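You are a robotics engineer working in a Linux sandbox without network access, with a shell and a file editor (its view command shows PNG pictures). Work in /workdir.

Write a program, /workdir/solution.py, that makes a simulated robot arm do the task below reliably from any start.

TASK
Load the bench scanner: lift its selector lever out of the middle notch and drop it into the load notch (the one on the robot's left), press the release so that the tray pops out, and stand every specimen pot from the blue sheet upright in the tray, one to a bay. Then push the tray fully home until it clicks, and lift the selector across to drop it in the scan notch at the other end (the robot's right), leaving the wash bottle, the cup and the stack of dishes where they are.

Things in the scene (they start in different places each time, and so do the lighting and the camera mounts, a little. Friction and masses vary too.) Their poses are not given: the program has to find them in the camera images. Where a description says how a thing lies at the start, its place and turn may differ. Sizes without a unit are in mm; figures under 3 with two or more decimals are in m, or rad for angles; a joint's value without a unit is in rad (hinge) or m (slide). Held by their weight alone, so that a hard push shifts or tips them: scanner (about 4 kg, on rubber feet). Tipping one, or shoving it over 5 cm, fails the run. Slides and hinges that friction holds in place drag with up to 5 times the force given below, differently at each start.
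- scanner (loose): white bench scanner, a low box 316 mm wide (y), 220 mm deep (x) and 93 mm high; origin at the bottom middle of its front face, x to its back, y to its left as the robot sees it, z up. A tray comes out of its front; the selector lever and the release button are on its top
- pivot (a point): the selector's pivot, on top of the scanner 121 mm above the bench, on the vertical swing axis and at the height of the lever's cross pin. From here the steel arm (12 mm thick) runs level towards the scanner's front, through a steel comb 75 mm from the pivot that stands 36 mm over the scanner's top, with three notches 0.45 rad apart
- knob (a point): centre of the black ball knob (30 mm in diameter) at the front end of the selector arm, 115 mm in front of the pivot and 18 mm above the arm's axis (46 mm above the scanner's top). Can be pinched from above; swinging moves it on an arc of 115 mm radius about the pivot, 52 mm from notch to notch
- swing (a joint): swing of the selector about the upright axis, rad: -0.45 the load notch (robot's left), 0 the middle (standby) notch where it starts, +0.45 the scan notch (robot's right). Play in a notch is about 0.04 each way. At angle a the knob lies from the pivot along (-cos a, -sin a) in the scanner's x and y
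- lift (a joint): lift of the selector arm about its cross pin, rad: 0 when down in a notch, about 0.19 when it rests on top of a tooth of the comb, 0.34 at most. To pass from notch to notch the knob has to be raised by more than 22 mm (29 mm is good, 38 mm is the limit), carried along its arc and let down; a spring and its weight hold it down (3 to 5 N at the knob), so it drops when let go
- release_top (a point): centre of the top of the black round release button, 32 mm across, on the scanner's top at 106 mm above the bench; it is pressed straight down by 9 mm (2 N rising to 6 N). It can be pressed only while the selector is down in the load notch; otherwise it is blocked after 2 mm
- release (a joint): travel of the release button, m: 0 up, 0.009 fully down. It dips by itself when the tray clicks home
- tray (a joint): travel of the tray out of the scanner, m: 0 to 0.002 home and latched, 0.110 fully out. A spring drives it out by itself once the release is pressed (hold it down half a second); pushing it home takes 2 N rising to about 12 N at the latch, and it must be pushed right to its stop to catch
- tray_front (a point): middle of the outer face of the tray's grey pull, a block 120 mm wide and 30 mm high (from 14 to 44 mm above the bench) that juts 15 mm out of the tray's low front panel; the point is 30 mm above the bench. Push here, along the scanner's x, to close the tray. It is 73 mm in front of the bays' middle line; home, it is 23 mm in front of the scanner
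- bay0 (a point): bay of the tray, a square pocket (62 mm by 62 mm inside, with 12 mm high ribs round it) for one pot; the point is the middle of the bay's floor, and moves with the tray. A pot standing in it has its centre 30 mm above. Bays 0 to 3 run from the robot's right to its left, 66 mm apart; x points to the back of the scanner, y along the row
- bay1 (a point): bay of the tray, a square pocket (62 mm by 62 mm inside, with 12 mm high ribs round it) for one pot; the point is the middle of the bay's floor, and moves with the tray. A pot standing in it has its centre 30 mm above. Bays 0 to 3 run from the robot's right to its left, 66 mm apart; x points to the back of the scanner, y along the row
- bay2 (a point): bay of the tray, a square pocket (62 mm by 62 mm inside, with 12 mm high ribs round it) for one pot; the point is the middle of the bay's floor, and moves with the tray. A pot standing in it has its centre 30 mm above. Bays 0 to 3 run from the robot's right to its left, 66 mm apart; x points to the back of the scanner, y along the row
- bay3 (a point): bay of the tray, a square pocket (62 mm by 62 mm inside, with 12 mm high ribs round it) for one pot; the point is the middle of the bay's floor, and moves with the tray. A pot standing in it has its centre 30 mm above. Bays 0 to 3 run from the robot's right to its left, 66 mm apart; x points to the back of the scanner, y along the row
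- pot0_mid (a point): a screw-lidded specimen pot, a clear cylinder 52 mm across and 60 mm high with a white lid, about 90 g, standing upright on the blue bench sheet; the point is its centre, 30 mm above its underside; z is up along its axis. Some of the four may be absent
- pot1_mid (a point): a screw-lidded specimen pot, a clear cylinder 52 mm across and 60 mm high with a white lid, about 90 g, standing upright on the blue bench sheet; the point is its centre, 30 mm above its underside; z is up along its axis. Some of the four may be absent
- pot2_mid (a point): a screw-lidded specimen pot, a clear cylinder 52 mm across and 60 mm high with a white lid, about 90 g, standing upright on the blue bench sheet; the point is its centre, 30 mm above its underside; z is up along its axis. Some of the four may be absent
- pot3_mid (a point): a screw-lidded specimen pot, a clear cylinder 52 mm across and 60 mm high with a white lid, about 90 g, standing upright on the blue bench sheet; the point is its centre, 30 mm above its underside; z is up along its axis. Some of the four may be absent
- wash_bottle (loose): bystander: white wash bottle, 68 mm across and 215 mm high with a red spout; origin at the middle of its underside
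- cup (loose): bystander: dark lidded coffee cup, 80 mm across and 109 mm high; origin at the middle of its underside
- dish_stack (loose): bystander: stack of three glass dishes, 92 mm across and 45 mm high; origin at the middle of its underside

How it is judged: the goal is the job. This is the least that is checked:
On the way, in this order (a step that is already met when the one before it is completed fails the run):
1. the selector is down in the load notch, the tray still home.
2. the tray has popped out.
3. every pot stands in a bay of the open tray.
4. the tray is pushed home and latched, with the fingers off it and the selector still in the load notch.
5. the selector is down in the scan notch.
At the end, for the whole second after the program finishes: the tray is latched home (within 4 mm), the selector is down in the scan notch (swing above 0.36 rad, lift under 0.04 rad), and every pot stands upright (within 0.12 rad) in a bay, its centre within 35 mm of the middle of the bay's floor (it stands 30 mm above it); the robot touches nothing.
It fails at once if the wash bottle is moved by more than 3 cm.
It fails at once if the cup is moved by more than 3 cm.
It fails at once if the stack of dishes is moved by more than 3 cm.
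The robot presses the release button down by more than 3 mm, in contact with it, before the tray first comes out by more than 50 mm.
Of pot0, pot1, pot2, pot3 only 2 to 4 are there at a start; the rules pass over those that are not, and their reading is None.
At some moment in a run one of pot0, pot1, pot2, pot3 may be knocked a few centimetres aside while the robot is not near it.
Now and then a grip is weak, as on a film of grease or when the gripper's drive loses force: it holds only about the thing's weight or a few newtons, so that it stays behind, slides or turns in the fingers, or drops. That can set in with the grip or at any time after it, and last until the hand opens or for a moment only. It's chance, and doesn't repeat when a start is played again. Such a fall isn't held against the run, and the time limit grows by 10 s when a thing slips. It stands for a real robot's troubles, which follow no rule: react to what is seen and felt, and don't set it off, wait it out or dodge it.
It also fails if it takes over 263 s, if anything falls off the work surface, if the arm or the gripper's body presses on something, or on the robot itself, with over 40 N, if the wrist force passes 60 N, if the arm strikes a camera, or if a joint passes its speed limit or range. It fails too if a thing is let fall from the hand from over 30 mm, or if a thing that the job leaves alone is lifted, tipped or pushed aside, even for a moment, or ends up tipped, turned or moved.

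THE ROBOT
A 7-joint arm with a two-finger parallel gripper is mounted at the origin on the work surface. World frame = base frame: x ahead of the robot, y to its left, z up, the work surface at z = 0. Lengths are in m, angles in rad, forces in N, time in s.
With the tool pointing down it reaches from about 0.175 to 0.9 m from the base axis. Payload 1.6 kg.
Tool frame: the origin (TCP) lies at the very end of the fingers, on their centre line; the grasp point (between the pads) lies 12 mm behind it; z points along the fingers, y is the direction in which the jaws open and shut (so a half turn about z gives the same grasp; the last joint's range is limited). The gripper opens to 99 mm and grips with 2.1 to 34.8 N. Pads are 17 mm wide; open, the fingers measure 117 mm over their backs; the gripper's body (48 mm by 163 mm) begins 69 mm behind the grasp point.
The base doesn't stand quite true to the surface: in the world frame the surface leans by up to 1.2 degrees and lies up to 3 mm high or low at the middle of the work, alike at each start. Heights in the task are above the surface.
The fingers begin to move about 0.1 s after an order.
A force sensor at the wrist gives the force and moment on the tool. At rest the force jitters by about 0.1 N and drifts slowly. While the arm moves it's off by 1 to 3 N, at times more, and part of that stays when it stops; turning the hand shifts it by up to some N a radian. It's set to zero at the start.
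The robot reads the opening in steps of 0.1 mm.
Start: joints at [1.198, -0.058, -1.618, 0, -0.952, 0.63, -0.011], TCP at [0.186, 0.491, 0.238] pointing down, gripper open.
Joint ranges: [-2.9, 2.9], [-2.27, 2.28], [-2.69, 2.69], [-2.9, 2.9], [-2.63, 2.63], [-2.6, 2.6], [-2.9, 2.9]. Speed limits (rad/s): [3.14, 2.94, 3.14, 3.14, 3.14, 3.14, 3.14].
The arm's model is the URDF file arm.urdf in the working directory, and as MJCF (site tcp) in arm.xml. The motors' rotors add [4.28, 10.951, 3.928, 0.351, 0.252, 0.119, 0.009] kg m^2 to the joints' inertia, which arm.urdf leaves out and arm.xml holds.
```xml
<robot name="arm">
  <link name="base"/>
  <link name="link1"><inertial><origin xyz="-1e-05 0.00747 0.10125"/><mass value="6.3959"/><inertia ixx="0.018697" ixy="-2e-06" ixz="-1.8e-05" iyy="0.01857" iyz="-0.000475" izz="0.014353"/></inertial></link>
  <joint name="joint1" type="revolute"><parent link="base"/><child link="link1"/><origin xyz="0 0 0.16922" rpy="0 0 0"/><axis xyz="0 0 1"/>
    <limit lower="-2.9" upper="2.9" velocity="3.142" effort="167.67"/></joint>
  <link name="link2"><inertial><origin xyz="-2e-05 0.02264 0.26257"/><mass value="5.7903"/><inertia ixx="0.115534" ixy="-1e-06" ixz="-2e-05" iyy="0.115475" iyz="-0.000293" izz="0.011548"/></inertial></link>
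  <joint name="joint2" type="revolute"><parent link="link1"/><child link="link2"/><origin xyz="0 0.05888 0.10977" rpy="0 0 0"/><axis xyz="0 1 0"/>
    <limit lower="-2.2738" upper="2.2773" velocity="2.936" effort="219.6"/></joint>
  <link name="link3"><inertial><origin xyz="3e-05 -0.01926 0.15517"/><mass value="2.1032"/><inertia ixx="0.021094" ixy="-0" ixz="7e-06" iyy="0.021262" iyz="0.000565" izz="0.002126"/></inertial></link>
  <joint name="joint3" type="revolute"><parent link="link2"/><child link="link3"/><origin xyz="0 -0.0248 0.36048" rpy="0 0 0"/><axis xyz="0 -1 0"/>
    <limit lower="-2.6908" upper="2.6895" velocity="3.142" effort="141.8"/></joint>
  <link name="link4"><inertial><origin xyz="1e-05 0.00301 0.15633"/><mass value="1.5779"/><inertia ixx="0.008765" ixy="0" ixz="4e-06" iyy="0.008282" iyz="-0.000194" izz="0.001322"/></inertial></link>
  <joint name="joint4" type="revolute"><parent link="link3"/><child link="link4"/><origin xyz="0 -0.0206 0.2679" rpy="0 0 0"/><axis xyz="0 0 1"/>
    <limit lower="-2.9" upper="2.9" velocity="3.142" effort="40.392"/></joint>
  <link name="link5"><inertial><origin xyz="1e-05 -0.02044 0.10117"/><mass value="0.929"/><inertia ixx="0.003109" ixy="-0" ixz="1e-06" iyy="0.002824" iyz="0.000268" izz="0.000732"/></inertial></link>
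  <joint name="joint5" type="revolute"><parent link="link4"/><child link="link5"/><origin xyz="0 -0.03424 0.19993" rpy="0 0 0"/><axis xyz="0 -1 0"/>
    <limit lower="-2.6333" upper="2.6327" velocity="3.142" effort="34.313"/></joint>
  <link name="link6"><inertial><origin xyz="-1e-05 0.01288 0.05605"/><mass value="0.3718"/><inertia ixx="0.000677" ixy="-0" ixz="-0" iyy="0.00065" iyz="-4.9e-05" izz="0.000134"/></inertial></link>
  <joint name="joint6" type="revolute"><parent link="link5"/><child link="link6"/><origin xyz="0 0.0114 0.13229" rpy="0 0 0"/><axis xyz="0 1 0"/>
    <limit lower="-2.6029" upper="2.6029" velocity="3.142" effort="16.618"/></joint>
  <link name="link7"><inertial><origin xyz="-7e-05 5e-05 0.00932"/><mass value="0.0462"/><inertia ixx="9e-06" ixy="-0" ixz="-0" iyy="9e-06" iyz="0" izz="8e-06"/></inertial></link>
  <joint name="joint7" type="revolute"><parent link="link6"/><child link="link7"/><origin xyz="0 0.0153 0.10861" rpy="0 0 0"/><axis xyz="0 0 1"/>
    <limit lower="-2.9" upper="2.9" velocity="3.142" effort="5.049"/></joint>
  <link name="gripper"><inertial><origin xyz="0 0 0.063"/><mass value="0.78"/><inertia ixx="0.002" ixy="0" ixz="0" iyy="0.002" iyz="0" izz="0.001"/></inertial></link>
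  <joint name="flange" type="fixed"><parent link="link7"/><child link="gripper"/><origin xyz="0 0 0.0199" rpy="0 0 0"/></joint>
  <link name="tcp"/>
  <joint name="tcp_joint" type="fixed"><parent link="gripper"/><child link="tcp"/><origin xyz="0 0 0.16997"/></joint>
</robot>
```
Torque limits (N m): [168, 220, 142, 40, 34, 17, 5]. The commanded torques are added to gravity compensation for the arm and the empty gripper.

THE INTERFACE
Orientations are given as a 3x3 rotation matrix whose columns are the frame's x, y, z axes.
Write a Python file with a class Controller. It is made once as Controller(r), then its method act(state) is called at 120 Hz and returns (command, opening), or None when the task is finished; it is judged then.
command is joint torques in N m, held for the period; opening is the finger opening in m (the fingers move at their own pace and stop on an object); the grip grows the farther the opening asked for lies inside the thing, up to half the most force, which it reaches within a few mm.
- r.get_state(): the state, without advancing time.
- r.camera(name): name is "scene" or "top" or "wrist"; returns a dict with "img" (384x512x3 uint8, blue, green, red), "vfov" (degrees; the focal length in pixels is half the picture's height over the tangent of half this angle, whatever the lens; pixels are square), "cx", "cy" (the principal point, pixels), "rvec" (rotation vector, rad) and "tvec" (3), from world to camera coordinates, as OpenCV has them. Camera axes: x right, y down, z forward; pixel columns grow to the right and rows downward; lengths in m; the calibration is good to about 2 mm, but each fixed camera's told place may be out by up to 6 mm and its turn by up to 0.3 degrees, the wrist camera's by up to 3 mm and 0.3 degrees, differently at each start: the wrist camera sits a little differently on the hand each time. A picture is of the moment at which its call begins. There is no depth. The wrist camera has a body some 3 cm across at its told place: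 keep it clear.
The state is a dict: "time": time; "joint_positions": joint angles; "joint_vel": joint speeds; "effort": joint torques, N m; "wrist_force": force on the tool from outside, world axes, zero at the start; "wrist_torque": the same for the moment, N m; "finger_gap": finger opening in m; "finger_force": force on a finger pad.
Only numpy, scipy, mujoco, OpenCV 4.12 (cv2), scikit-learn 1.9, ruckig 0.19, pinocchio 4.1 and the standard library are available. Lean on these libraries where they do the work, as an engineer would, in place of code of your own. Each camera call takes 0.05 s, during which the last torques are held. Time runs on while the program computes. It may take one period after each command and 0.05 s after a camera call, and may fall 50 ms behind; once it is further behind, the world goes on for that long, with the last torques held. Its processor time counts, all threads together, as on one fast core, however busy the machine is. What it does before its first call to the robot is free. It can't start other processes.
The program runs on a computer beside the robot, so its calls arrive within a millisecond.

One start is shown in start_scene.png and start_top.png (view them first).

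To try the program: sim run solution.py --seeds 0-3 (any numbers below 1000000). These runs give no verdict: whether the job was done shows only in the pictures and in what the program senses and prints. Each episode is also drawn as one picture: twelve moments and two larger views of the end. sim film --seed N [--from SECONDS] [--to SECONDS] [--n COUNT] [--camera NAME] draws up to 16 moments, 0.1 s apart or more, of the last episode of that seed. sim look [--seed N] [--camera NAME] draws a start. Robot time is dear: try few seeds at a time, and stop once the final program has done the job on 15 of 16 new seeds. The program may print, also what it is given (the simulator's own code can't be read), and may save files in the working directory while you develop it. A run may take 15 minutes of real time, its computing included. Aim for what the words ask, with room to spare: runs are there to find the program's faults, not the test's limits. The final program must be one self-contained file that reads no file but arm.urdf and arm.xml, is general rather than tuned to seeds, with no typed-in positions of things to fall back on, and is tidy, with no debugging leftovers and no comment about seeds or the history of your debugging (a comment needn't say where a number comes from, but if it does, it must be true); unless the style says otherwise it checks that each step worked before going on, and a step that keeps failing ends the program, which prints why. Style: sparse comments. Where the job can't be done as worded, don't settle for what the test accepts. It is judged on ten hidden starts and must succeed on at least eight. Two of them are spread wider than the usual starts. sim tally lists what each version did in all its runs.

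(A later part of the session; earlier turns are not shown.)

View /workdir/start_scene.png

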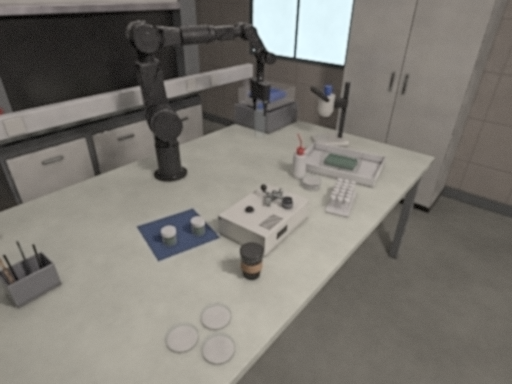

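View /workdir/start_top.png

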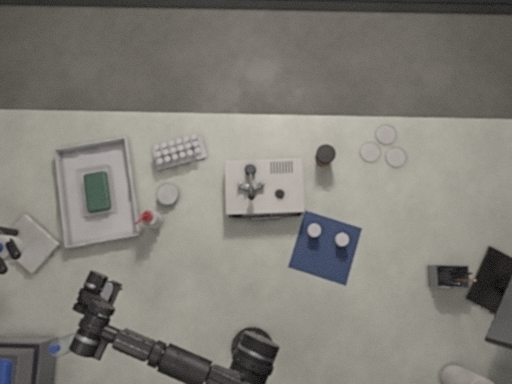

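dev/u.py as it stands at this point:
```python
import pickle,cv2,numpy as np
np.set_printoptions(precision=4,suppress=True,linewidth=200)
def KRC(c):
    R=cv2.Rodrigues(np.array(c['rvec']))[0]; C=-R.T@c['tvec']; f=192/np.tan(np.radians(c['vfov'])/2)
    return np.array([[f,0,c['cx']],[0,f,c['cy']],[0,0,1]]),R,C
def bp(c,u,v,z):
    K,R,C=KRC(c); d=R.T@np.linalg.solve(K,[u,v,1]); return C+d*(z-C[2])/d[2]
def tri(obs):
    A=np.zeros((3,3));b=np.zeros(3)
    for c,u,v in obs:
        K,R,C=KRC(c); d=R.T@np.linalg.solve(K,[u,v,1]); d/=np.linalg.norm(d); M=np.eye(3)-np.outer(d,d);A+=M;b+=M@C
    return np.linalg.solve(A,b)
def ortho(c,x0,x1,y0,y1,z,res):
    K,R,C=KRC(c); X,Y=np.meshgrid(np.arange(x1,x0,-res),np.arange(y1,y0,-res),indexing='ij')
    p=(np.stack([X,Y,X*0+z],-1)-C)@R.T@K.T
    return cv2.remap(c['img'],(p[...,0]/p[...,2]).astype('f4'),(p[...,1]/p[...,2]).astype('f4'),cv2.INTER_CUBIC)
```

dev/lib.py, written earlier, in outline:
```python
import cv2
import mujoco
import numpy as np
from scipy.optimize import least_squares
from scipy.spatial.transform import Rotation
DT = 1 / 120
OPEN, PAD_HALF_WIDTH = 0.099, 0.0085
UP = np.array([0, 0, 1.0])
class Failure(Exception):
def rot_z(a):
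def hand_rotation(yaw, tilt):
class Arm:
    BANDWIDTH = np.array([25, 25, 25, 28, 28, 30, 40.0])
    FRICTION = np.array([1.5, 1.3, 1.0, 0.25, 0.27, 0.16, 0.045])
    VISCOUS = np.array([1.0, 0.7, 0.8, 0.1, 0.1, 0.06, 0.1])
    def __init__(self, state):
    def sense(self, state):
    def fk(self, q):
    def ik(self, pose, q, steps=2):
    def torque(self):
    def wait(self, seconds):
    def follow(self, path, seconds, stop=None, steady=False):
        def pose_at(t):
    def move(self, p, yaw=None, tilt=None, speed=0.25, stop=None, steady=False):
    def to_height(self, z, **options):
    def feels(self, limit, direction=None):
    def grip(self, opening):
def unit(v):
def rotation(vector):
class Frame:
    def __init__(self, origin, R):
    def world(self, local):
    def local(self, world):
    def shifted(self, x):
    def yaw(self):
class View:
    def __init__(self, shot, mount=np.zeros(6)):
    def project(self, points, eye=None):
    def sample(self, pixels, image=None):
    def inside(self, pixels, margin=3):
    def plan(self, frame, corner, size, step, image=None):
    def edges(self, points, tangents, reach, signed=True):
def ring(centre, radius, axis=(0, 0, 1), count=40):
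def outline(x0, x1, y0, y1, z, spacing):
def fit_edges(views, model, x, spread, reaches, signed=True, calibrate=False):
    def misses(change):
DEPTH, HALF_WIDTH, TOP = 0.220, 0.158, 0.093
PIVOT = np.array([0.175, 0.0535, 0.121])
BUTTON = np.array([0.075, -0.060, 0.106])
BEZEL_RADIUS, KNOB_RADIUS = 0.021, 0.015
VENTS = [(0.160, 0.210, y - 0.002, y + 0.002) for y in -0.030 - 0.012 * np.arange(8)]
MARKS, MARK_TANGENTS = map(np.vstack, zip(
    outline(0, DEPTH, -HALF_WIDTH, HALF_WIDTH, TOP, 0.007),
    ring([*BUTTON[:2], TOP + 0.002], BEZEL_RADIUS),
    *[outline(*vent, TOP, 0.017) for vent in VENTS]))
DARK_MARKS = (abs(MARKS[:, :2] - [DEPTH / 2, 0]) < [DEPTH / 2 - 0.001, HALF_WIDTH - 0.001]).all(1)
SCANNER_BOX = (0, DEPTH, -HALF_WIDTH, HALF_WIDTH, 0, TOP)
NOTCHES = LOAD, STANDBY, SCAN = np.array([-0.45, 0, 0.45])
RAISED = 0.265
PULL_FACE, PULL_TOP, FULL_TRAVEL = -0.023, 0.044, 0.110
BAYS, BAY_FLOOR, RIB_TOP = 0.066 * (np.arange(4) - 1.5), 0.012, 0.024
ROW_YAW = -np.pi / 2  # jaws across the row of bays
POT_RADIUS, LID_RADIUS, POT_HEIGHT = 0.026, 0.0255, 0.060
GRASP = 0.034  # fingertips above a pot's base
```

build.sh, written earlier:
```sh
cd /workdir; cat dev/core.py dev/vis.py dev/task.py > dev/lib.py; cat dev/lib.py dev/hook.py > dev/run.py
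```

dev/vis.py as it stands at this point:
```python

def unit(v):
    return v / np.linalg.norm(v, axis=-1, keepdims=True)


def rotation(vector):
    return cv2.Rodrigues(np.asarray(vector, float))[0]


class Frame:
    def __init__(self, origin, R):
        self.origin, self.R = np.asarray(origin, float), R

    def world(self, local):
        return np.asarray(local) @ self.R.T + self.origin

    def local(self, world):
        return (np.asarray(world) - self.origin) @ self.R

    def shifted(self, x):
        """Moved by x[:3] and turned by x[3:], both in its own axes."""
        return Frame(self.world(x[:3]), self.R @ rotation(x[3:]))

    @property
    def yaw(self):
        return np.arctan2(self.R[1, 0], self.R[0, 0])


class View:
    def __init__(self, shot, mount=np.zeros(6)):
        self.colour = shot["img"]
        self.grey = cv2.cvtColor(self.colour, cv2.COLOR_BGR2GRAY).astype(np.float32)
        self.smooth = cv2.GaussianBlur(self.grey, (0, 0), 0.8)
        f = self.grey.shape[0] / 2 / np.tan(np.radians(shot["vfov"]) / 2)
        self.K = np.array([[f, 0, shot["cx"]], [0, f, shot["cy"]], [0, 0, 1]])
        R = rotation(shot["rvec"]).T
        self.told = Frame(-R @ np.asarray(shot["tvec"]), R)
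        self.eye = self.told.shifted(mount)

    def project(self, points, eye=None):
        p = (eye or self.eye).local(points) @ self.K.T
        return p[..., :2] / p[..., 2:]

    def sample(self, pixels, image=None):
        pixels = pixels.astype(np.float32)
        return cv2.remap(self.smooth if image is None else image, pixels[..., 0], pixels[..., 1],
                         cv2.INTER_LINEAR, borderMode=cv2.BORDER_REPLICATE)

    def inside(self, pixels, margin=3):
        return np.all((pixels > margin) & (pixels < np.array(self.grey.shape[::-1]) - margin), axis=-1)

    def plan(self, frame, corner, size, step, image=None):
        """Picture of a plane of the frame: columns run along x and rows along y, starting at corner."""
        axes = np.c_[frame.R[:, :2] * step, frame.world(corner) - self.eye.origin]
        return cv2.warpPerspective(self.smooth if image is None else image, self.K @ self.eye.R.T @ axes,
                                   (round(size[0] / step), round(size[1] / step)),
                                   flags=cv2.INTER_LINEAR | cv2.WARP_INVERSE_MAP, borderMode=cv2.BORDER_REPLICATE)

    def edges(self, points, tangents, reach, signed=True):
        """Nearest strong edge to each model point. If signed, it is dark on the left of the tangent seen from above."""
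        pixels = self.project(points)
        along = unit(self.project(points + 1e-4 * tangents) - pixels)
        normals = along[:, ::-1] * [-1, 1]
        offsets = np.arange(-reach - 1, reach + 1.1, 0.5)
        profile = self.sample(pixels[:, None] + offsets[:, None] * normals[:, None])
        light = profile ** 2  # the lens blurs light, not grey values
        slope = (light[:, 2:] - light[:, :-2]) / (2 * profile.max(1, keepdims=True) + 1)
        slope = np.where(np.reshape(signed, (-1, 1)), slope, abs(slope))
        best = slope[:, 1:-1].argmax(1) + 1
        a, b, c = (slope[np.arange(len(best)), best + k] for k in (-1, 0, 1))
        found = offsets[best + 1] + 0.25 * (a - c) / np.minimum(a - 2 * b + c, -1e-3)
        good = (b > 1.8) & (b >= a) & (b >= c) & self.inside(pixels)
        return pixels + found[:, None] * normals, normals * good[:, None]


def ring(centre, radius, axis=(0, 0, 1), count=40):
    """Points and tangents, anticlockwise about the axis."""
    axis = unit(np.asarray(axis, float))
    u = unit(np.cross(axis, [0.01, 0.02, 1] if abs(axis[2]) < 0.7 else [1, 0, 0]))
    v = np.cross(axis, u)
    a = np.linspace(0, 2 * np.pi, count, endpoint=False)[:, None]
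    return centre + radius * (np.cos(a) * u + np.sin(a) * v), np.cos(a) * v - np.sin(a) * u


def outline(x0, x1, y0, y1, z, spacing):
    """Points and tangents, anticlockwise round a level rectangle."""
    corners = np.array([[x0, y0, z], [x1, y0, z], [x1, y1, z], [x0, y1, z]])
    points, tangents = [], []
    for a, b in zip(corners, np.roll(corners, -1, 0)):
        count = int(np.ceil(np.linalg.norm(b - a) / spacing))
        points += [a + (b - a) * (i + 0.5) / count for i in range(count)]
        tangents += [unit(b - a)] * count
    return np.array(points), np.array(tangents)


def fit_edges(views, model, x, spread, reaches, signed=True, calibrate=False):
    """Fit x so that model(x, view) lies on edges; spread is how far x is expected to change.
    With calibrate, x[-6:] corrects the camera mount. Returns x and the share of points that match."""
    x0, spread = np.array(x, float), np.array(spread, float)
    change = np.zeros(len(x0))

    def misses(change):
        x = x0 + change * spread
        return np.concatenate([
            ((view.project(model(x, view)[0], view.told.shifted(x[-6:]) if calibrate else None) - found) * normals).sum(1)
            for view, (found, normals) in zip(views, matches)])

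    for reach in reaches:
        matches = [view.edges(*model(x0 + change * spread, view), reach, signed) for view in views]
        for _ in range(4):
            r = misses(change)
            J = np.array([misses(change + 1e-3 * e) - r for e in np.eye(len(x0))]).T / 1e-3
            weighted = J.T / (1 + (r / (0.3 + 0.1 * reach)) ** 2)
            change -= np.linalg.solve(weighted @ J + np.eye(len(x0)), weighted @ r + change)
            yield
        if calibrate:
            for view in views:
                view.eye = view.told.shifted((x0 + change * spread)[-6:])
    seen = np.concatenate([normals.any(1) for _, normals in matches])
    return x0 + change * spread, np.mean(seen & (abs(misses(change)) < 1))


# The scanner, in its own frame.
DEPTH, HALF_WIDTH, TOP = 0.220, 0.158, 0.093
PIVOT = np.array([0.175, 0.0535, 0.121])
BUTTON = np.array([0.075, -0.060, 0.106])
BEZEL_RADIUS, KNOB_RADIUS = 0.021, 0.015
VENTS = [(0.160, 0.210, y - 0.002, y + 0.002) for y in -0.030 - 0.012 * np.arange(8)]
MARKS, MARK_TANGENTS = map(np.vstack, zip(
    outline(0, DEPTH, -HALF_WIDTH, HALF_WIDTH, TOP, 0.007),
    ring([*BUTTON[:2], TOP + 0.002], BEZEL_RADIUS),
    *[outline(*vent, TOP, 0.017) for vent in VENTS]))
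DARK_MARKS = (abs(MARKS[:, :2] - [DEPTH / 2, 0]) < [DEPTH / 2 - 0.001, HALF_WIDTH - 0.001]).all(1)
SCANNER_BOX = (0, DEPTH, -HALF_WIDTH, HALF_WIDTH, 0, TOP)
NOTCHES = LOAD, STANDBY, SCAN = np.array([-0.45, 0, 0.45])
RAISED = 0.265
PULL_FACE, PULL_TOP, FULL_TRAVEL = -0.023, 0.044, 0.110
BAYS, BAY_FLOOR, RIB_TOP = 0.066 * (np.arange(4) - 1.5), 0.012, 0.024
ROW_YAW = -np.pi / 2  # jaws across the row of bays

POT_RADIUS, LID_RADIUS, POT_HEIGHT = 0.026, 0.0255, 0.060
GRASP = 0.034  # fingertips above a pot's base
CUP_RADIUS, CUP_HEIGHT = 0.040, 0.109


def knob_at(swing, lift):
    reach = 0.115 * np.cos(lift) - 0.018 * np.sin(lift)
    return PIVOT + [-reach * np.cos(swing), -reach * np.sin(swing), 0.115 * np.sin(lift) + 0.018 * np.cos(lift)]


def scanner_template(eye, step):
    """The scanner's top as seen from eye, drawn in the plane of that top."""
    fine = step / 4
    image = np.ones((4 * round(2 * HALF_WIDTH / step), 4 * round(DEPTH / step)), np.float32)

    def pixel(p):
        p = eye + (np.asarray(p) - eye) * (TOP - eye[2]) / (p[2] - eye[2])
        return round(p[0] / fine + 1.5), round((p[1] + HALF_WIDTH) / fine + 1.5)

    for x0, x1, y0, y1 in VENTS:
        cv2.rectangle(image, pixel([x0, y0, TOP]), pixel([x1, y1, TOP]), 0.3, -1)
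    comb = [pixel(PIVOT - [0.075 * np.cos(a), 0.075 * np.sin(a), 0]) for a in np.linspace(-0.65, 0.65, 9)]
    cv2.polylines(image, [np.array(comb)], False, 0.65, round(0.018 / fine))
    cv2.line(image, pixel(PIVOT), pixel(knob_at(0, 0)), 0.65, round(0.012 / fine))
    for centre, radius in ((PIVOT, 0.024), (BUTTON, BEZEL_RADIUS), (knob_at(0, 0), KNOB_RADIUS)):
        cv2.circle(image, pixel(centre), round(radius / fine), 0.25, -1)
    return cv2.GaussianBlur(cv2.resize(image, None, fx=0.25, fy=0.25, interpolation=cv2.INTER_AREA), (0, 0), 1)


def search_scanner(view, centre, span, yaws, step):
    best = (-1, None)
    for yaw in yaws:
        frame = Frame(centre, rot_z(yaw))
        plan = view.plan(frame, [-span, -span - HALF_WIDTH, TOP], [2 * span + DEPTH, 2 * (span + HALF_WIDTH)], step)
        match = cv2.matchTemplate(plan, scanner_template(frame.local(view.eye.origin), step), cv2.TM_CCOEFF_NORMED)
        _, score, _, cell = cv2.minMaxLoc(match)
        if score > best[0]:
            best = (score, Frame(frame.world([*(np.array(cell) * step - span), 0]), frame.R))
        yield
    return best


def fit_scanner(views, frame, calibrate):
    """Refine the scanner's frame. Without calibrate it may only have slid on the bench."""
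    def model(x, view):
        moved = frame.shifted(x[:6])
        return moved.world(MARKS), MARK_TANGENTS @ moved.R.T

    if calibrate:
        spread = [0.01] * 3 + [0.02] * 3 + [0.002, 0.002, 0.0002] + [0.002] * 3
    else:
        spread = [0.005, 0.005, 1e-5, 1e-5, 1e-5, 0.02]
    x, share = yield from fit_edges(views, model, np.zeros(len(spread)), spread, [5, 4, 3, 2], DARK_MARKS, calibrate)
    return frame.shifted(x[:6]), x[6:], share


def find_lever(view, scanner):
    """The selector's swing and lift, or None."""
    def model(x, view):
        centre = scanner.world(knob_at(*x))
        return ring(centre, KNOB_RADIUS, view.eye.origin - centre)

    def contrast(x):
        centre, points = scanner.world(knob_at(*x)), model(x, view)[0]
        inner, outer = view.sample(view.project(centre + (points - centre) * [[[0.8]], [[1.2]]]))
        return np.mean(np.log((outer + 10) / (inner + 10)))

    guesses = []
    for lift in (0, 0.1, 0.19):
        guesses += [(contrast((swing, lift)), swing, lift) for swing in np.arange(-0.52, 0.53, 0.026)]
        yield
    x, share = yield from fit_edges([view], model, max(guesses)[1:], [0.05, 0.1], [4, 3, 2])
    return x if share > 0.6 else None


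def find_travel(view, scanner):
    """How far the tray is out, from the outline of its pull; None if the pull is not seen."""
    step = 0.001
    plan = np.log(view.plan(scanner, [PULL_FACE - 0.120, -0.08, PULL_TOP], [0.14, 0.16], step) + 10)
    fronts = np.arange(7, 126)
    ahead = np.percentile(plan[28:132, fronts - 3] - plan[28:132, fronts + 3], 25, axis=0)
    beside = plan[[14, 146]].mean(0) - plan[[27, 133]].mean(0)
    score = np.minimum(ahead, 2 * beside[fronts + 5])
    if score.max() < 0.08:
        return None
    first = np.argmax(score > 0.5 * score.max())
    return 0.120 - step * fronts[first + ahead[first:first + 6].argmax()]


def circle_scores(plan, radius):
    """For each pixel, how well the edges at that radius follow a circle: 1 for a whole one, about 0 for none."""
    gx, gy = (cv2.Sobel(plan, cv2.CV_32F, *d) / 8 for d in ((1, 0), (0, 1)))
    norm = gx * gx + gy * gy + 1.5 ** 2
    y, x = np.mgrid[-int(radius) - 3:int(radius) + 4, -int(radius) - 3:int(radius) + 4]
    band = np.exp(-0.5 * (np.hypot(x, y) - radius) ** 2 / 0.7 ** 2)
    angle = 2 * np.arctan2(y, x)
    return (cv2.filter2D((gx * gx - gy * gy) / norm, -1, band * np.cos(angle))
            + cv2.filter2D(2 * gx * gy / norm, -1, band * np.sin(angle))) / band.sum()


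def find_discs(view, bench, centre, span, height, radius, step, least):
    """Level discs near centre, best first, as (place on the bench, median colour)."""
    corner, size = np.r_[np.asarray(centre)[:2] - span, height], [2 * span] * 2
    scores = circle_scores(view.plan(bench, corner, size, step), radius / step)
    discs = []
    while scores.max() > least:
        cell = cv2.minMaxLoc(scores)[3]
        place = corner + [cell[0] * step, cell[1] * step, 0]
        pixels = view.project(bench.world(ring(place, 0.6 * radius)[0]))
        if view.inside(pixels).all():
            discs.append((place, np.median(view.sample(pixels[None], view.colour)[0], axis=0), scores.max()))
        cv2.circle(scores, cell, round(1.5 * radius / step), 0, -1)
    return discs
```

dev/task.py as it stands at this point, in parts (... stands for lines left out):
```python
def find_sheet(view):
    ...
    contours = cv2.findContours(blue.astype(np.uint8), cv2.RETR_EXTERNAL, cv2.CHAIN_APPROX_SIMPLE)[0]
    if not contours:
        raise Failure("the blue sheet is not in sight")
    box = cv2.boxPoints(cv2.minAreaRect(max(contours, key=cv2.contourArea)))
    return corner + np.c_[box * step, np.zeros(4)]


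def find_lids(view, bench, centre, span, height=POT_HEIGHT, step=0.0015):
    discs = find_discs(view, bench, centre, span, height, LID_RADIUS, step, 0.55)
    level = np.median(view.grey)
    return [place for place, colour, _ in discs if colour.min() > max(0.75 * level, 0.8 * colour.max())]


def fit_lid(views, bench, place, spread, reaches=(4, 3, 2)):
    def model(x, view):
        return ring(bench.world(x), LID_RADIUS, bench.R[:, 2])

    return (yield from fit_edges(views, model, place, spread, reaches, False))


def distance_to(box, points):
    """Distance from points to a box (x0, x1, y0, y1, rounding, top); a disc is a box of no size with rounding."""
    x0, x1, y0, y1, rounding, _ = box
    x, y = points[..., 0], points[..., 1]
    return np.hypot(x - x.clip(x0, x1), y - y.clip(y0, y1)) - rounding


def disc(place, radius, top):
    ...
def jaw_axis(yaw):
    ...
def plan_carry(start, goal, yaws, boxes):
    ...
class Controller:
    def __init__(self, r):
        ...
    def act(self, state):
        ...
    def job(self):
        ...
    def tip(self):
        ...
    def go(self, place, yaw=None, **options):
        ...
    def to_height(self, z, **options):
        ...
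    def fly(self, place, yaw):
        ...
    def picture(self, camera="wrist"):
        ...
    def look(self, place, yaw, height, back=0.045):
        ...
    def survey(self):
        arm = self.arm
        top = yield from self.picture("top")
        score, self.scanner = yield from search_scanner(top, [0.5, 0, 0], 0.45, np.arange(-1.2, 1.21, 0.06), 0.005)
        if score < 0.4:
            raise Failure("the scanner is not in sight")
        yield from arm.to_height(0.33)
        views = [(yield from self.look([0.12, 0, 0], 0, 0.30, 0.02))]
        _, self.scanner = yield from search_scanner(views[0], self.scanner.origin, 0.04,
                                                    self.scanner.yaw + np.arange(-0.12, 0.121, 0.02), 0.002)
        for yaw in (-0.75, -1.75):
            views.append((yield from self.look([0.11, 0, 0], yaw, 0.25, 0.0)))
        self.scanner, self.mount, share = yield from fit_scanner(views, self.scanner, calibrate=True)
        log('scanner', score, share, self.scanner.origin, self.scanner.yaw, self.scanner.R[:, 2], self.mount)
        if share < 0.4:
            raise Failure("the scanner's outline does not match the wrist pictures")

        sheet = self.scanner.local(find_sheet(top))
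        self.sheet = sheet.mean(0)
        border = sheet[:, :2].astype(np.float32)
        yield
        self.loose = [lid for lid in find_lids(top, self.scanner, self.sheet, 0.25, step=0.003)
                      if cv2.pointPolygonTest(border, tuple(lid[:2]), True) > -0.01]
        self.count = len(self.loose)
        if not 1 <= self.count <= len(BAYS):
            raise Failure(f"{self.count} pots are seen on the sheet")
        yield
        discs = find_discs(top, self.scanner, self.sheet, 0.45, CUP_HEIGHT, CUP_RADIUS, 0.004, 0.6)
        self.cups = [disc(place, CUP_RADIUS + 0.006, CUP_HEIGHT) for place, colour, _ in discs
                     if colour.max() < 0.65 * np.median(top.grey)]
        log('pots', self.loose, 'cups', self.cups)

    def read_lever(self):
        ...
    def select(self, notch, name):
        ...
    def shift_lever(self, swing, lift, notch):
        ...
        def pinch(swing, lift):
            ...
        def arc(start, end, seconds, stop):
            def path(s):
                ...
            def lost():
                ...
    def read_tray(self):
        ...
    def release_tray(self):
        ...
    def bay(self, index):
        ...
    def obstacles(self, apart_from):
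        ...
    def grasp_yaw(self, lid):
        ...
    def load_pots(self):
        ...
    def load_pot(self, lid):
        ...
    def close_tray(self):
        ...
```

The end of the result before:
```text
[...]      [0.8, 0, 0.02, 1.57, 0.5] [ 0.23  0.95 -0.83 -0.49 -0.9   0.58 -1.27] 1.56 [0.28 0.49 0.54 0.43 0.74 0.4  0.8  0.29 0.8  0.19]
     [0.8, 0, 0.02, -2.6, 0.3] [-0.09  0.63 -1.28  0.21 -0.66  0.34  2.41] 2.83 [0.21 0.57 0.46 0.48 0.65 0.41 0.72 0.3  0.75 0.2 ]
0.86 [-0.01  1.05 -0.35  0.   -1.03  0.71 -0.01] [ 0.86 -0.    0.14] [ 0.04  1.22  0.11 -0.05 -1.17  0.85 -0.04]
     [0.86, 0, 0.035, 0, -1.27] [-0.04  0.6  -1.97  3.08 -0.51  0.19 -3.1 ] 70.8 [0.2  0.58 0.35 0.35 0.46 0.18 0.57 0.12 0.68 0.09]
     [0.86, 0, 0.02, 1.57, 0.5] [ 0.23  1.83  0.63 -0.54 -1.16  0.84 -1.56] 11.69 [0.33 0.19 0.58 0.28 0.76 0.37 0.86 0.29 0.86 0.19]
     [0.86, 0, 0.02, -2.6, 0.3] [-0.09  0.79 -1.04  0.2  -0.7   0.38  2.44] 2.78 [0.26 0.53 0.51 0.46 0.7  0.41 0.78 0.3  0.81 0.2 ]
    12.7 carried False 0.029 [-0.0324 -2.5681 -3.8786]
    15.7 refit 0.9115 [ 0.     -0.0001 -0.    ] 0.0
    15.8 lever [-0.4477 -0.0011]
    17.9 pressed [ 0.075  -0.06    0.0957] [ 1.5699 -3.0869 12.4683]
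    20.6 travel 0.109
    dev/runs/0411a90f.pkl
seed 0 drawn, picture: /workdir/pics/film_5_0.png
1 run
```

```bash
cd /workdir; cp dev/runs/0411a90f.pkl dev/runs/stage0.pkl; python -c "
import sys;sys.path.insert(0,'dev')
from u import *
P,L=pickle.load(open('dev/runs/stage0.pkl','rb'))
I=[cv2.resize(c['img'],None,fx=1.3,fy=1.3,interpolation=cv2.INTER_CUBIC) for c in P[-7:-1]]
cv2.imwrite('/tmp/m.png',np.vstack([np.hstack(I[:3]),np.hstack(I[3:])]))"
```

View /tmp/m.png

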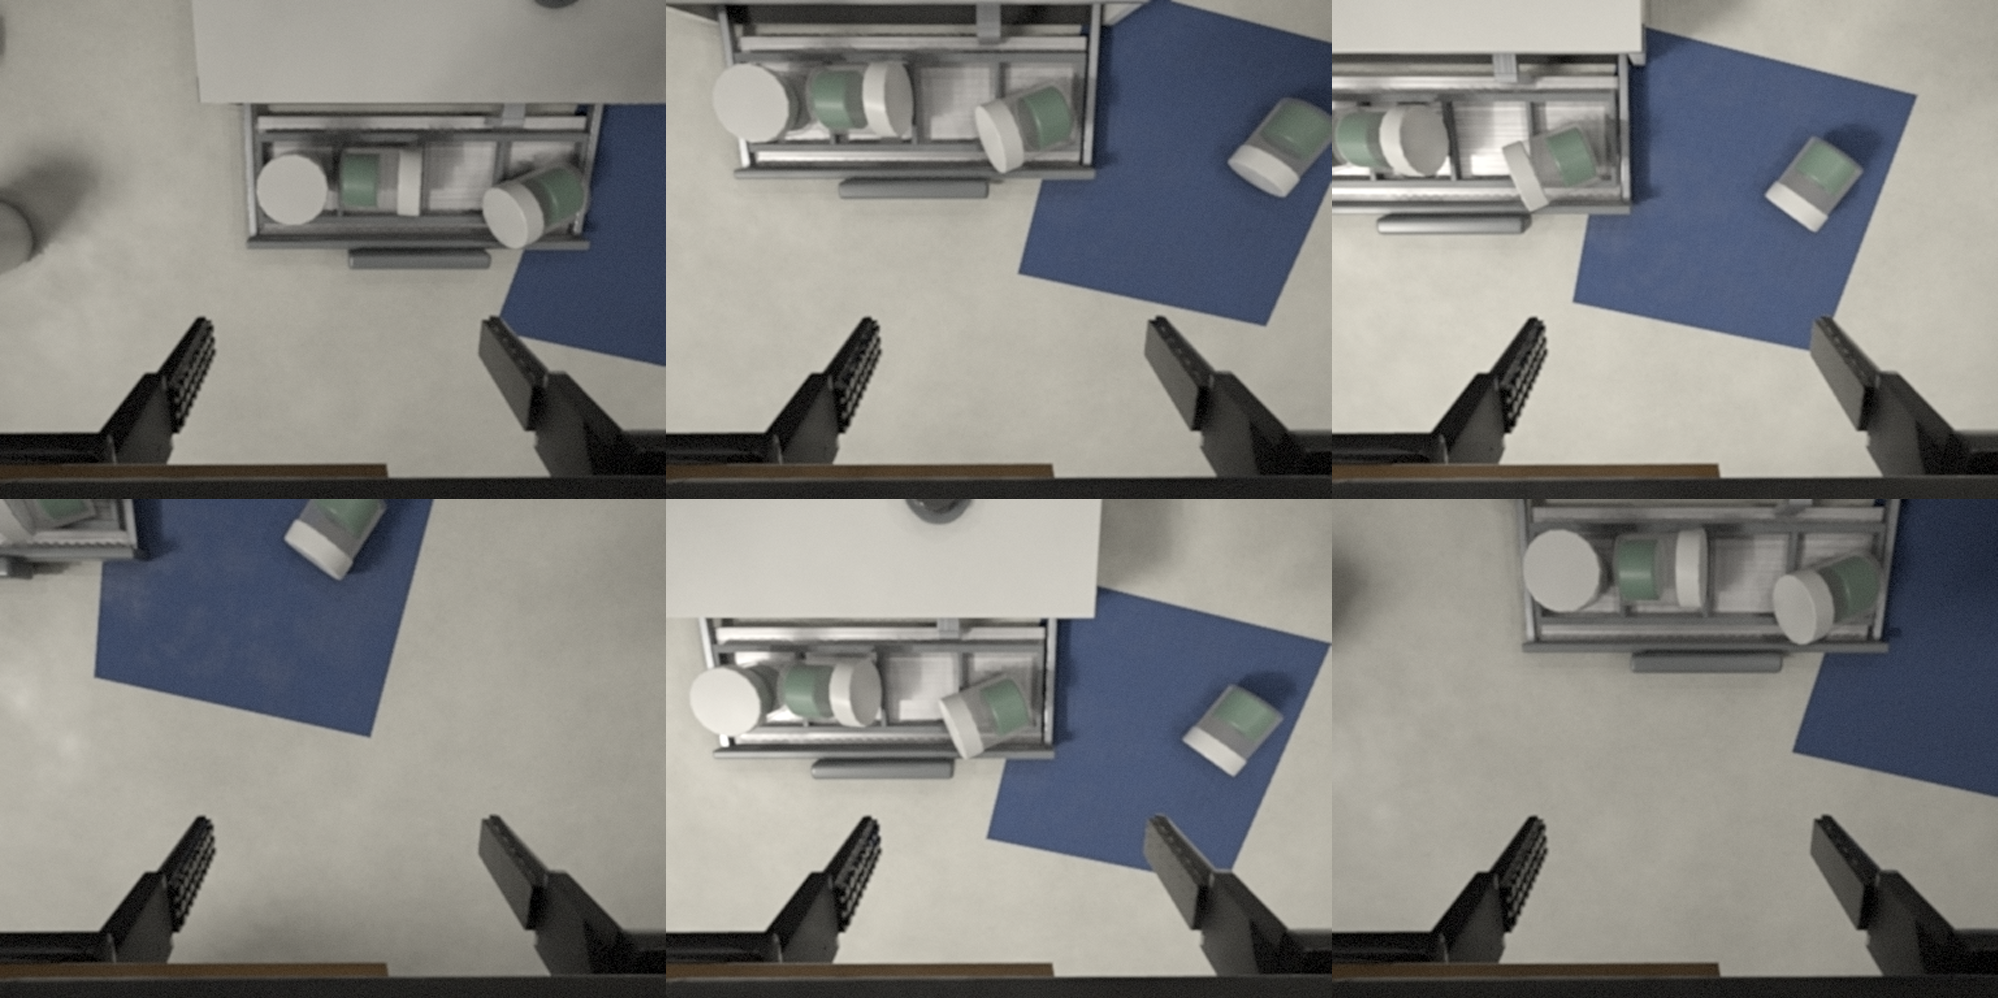

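```bash
cd /workdir && python - <<'E'
s=open('dev/vis.py').read()
s=s.replace('''    def __init__(self, shot, mount=np.zeros(6)):
''','''    def __init__(self, shot, mount=None):
        """mount corrects the wrist camera's told pose; it is None for a fixed camera."""
        self.on_wrist = mount is not None
''').replace("self.eye = self.told.shifted(mount)","self.eye = self.told.shifted(mount) if self.on_wrist else self.told")
s=s.replace('''    def plan(self,''','''    def unhidden(self, pixels):
        """Inside the picture and not behind the open gripper."""
        column, row = pixels[..., 0], pixels[..., 1]
        return self.inside(pixels) & ((row < 235) | (abs(column - 266) < 85) & (row < 340) | (not self.on_wrist))

    def ray(self, pixel):
        return unit(self.eye.R @ np.linalg.solve(self.K, [*pixel, 1]))

    def plan(self,''')
s=s.replace('''        along = unit(self.project(points + 1e-4 * tangents) - pixels)
        normals = along[:, ::-1] * [-1, 1]
''','''        normals = unit(self.project(points + 1e-4 * tangents) - pixels)[:, ::-1] * [-1, 1]
''').replace("return v / np.linalg.norm(v, axis=-1, keepdims=True)","return v / (np.linalg.norm(v, axis=-1, keepdims=True) + 1e-12)")
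s=s.replace("""    With calibrate, x[-6:] corrects""","""    Points with a zero tangent are left out. With calibrate, x[-6:] corrects""").replace(""" the camera mount. Returns x and the share of points that match.""",""" the camera mount.
    Returns x and the share of points that match.""")
s=s.replace("""    seen = np.concatenate([normals.any(1) for _, normals in matches])
    return x0 + change * spread, np.mean(seen & (abs(misses(change)) < 1))
""","""    x = x0 + change * spread
    seen = np.concatenate([normals.any(1) for _, normals in matches])
    return x, np.sum(seen & (abs(misses(change)) < 1)) / sum(model(x, view)[1].any(1).sum() for view in views)
""")
s=s.replace("np.median(view.sample(pixels[None], view.colour)[0], axis=0), scores.max()))","np.median(view.sample(pixels[None], view.colour)[0], axis=0)))").replace("if view.inside(pixels).all():","if view.unhidden(pixels).all():")
open('dev/vis.py','w').write(s)
s=open('dev/task.py').read()
s=s.replace("for place, colour, _ in","for place, colour in")
open('dev/task.py','w').write(s)
E
cat > dev/pots.py <<'E'
def find_lids(view, bench, centre, span, height, step):
    discs = find_discs(view, bench, centre, span, height, LID_RADIUS, step, 0.5)
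    level = np.median(view.grey)
    return [place for place, colour in discs if colour.min() > max(0.7 * level, 0.8 * colour.max())]


def pot_outline(pot, view):
    """Edges of the lid and of the green contents; hidden ones get a zero tangent. A pot's frame is at its centre."""
    eye = pot.local(view.eye.origin)
    out, round_about = UNIT_RING
    points, tangents = [], []
    for radius, low, high in (LID, CONTENTS):
        side = out @ eye > radius
        for z, face in ((low, eye[2] < low), (high, eye[2] > high)):
            points.append(radius * out + z * UP)
            tangents.append(round_about * ((side | face) if z > 0.01 else (side ^ face))[:, None])
        across = np.hypot(*eye[:2])
        angles = np.arctan2(eye[1], eye[0]) + np.repeat([-1, 1], 3) * np.arccos(min(radius / across, 1))
        points.append(np.c_[radius * np.cos(angles), radius * np.sin(angles), np.tile(np.linspace(low, high, 5)[1:4], 2)])
        tangents.append(np.tile(UP * (across > 0.4 * abs(eye[2])), (6, 1)))
    points, tangents = np.vstack(points), np.vstack(tangents)
    for z in LID[1:]:
        share = (z - points[:, 2:]) / (eye[2] - points[:, 2:])
        crossing = points + share * (eye - points)
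        tangents[(points[:, 2] < 0.01) & (share[:, 0] > 0) & (np.hypot(*crossing.T[:2]) < LID_RADIUS + 0.002)] = 0
    return pot.world(points), tangents @ pot.R.T


def fit_pot(views, pot, spread, reaches):
    x, share = yield from fit_edges(views, lambda x, view: pot_outline(pot.shifted(np.r_[x, 0]), view),
                                    np.zeros(5), spread, reaches, False)
    return pot.shifted(np.r_[x, 0]), share


def showing(views, point):
    """The two or three views that show a pot at this point best."""
    ball = point + 0.032 * np.vstack([np.eye(3), -np.eye(3)])
    views = [view for view in views if view.unhidden(view.project(ball)).all()]
    return sorted(views, key=lambda view: np.linalg.norm(view.eye.origin - point))[:3]


def green_mask(view):
    blue, green, red = cv2.split(cv2.GaussianBlur(view.colour, (0, 0), 1.2).astype(np.float32))
    return (green - np.maximum(blue, red) > 0.06 * green + 1).astype(np.uint8)


def blot_out(mask, view, pot):
    ends = np.vstack([(POT_RADIUS + 0.002) * UNIT_RING[0] + z * UP for z in (-0.032, 0.032)])
    cv2.fillConvexPoly(mask, cv2.convexHull(view.project(pot.world(ends)).round().astype(np.int32)), 0)


def fit_fallen(views, masks, contents):
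    """The pose of a pot whose green contents are near this point, from many guesses at its axis."""
    def greenness(pot):
        inner = pot.world(0.014 * UNIT_RING[0] + CONTENTS_MIDDLE * UP)
        return np.mean([view.sample(view.project(inner)[None], masks[view]).mean() for view in views])

    guesses = []
    for tilt in (0.4, 0.7, 1.0, 1.3, 1.6):
        for azimuth in np.arange(0, 2 * np.pi, np.pi / 12):
            R = Rotation.from_euler("ZY", [azimuth, tilt]).as_matrix()
            pot = Frame(contents - CONTENTS_MIDDLE * R[:, 2], R)
            score = 0
            for view in views:
                points, tangents = pot_outline(pot, view)
                lid = view.sample(view.project(pot.world(0.02 * UNIT_RING[0] + 0.024 * UP))[None])
                found = view.edges(points, tangents, 2, False)[1].any(1)
                score += found.sum() / tangents.any(1).sum() + np.log((lid.mean() + 1) / (lid.std() + 12))
            guesses.append((score, pot))
            yield
    fits = []
    for _, pot in sorted(guesses, key=lambda guess: -guess[0])[:6]:
        pot, share = yield from fit_pot(views, pot, [0.005] * 3 + [0.2] * 2, [5, 4, 3, 2])
        fits.append((pot, share * min(1, 0.5 + greenness(pot))))
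    return max(fits, key=lambda fit: fit[1])


def find_pots(views, bench):
    """All pots in these wrist views: standing ones by their lids, fallen ones by their contents."""
    pots = []

    def is_new(point, distance):
        return all(np.linalg.norm(point - pot.origin) > distance for pot in pots)

    for view in views:
        lids = find_lids(view, bench, bench.local(view.eye.origin) - [0.06, 0, 0], 0.26, 0.066, 0.002)
        yield
        for lid in lids:
            in_tray = distance_to(TRAY_BOX, lid) < 0.005
            eye = bench.local(view.eye.origin)
            lid = eye + (lid - eye) * (POT_HEIGHT + in_tray * BAY_FLOOR - eye[2]) / (lid[2] - eye[2])
            pot = Frame(bench.world(lid - UP * POT_HEIGHT / 2), bench.R)
            if is_new(pot.origin, 0.035) and (seen := showing(views, pot.origin)):
                pot, share = yield from fit_pot(seen, pot, [0.003] * 3 + [0.1] * 2, [4, 3, 2, 2])
                log('  standing', bench.local(pot.origin), pot.R[:, 2] @ bench.R, share, len(seen))
                if share > 0.55:
                    pots.append(pot)

    masks = {}
    for view in views:
        masks[view] = green_mask(view)
        for pot in pots:
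            blot_out(masks[view], view, pot)
        yield
    for view in views:
        _, _, stats, pixels = cv2.connectedComponentsWithStats(masks[view])
        for area, pixel in zip(stats[1:, cv2.CC_STAT_AREA], pixels[1:]):
            ray = view.ray(pixel)
            line = view.eye.origin + np.outer((np.arange(0.022, 0.056, 0.002) - bench.local(view.eye.origin)[2]) / ray[2], ray)
            size = area * (np.linalg.norm(line[8] - view.eye.origin) / view.K[0, 0]) ** 2
            seen = showing(views, line[8])
            if not (4e-4 < size < 3e-3 and view in seen and is_new(line[8], 0.035)):
                continue
            overlap = sum(other.sample(other.project(line)[None], cv2.blur(masks[other] * np.float32(1), (31, 31)))[0]
                          for other in seen if other is not view)
            contents = line[np.argmax(overlap)] if len(seen) > 1 else line[3]
            pot, share = yield from fit_fallen(seen, masks, contents)
            log('  fallen', bench.local(contents), bench.local(pot.origin), pot.R[:, 2] @ bench.R, share, len(seen))
            if share > 0.45 and is_new(pot.origin, 0.04):
                pots.append(pot)
    return pots


E
python - <<'E'
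s=open('/workdir/dev/task.py').read()
a=s.index("def find_lids"); b=s.index("def distance_to")
open('/workdir/dev/task.py','w').write(s[:a]+s[b:])
s=open('/workdir/dev/vis.py').read()
s=s.replace("GRASP = ","""LID, CONTENTS = (LID_RADIUS, 0.017, 0.030), (0.022, -0.027, 0.0)  # radius, bottom and top about the pot's centre
CONTENTS_MIDDLE = (CONTENTS[1] + CONTENTS[2]) / 2
UNIT_RING = ring(np.zeros(3), 1, count=24)
GRASP = """).replace("ROW_YAW =","TRAY_BOX = (-FULL_TRAVEL, 0, -0.143, 0.143, 0, RIB_TOP)\nROW_YAW =")
open('/workdir/dev/vis.py','w').write(s)
E
sed -i 's#dev/vis.py dev/task.py#dev/vis.py dev/pots.py dev/task.py#' dev/build.sh; sh dev/build.sh
cat > dev/h.py <<'E'
import sys;sys.path.insert(0,'dev')
import lib,time
from lib import *
from u import *
cv2.setNumThreads(1)
lib.log=print
def run(g):
    T=[]
    try:
        while True: t=time.process_time();next(g);T.append(time.process_time()-t)
    except StopIteration as e:
        if T: print('  yields',len(T),'mean ms',round(np.mean(T)*1e3,1),'max',round(max(T)*1e3,1))
        return e.value
def draw(V,pots,k=1.3,n=3):
    I=[]
    for v in V:
        i=cv2.resize(v.colour,None,fx=k,fy=k,interpolation=cv2.INTER_CUBIC)
        for p in pots:
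            P,T=pot_outline(p,v)
            for u in v.project(P[T.any(1)]): cv2.circle(i,tuple(((u+.5)*k-.5).round().astype(int)),1,(0,0,255),-1)
        I.append(i)
    while len(I)%n: I.append(I[0]*0)
    cv2.imwrite('/tmp/m.png',np.vstack([np.hstack(I[j:j+n]) for j in range(0,len(I),n)]))
E
cat > dev/t4.py <<'E'
from h import *
P,L=pickle.load(open('dev/runs/stage0.pkl','rb'))
V=[View(c,c['mount']) for c in P[-7:-1]]; S=Frame(*P[-2]['S'])
pots=run(find_pots(V[:4],S)); draw(V,pots)
pots=run(find_pots(V[2:],S))
for p in pots[1:]:
  def m(x,v):
    lib.LID=(x[5],x[6],.03); lib.CONTENTS=(x[7],x[8],x[9]); return pot_outline(p.shifted(np.r_[x[:5],0]),v)
  print(run(fit_edges(showing(V,p.origin),m,[0]*5+[.0255,.017,.022,-.027,0],[.003]*3+[.1]*2+[.002]*5,[3,3,2,2],False)))
E
python dev/t4.py
```

View /tmp/m.png

```text
  standing [-0.0601  0.1033  0.0416] [-0.0181 -0.0097  0.9998] 0.7529411764705882 2
  standing [-0.0779 -0.064   0.0392] [ 0.034  -0.0959  0.9948] 0.319672131147541 3
  standing [-0.0516 -0.0138  0.0436] [ 0.0366 -0.0196  0.9991] 0.336 3
  standing [-0.0566  0.0036  0.0384] [-0.0151  0.0062  0.9999] 0.4140625 3
  fallen [-0.0564  0.0527  0.0539] [-0.057   0.0379  0.0478] [-0.01   -0.9942  0.1072] 0.4927536231884058 2
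  fallen [-0.0667 -0.1035  0.054 ] [-0.0734 -0.0912  0.0499] [-0.363   0.9214  0.1384] 0.46601941747572817 3
  fallen [-0.0811 -0.3048  0.028 ] [-0.0911 -0.2956  0.0308] [-0.8344  0.5509 -0.0183] 0.625 1
  yields 720 mean ms 1.8 max 18.4
  standing [-0.0572  0.0025  0.0403] [0.0372 0.0152 0.9992] 0.3333333333333333 3
  standing [-0.0597  0.103   0.0418] [-0.0289  0.0037  0.9996] 0.6444444444444445 2
  standing [-0.0579  0.0029  0.0395] [0.0094 0.016  0.9998] 0.3203125 3
  standing [-0.0863 -0.0601  0.0407] [0.0069 0.0936 0.9956] 0.3359375 3
  fallen [-0.0694 -0.1033  0.0538] [-0.0754 -0.0905  0.0493] [-0.3166  0.9372  0.1465] 0.47668393782383417 3
  fallen [-0.0814 -0.3055  0.026 ] [-0.0908 -0.2955  0.0311] [-0.8376  0.5453 -0.0331] 0.6153846153846154 2
  fallen [-0.0584  0.0541  0.0457] [-0.0582  0.0394  0.046 ] [ 0.0157 -0.9977  0.0665] 0.5040650406504065 2
  yields 720 mean ms 1.9 max 14.5
  yields 16 mean ms 6.1 max 7.1
(array([ 0.0021, -0.0004,  0.0024, -0.0147, -0.1476,  0.0255,  0.0159,  0.0209, -0.0296, -0.0024]), np.float64(0.7136150234741784))
  yields 16 mean ms 6.2 max 7.3
(array([ 0.0028,  0.0009,  0.0028,  0.0159, -0.0287,  0.0251,  0.0148,  0.0242, -0.0292, -0.002 ]), np.float64(0.8359788359788359))
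  yields 16 mean ms 6.0 max 7.0
(array([ 0.0019,  0.0006,  0.0038,  0.0095, -0.1289,  0.0256,  0.0148,  0.0244, -0.0291, -0.0023]), np.float64(0.7846153846153846))
```

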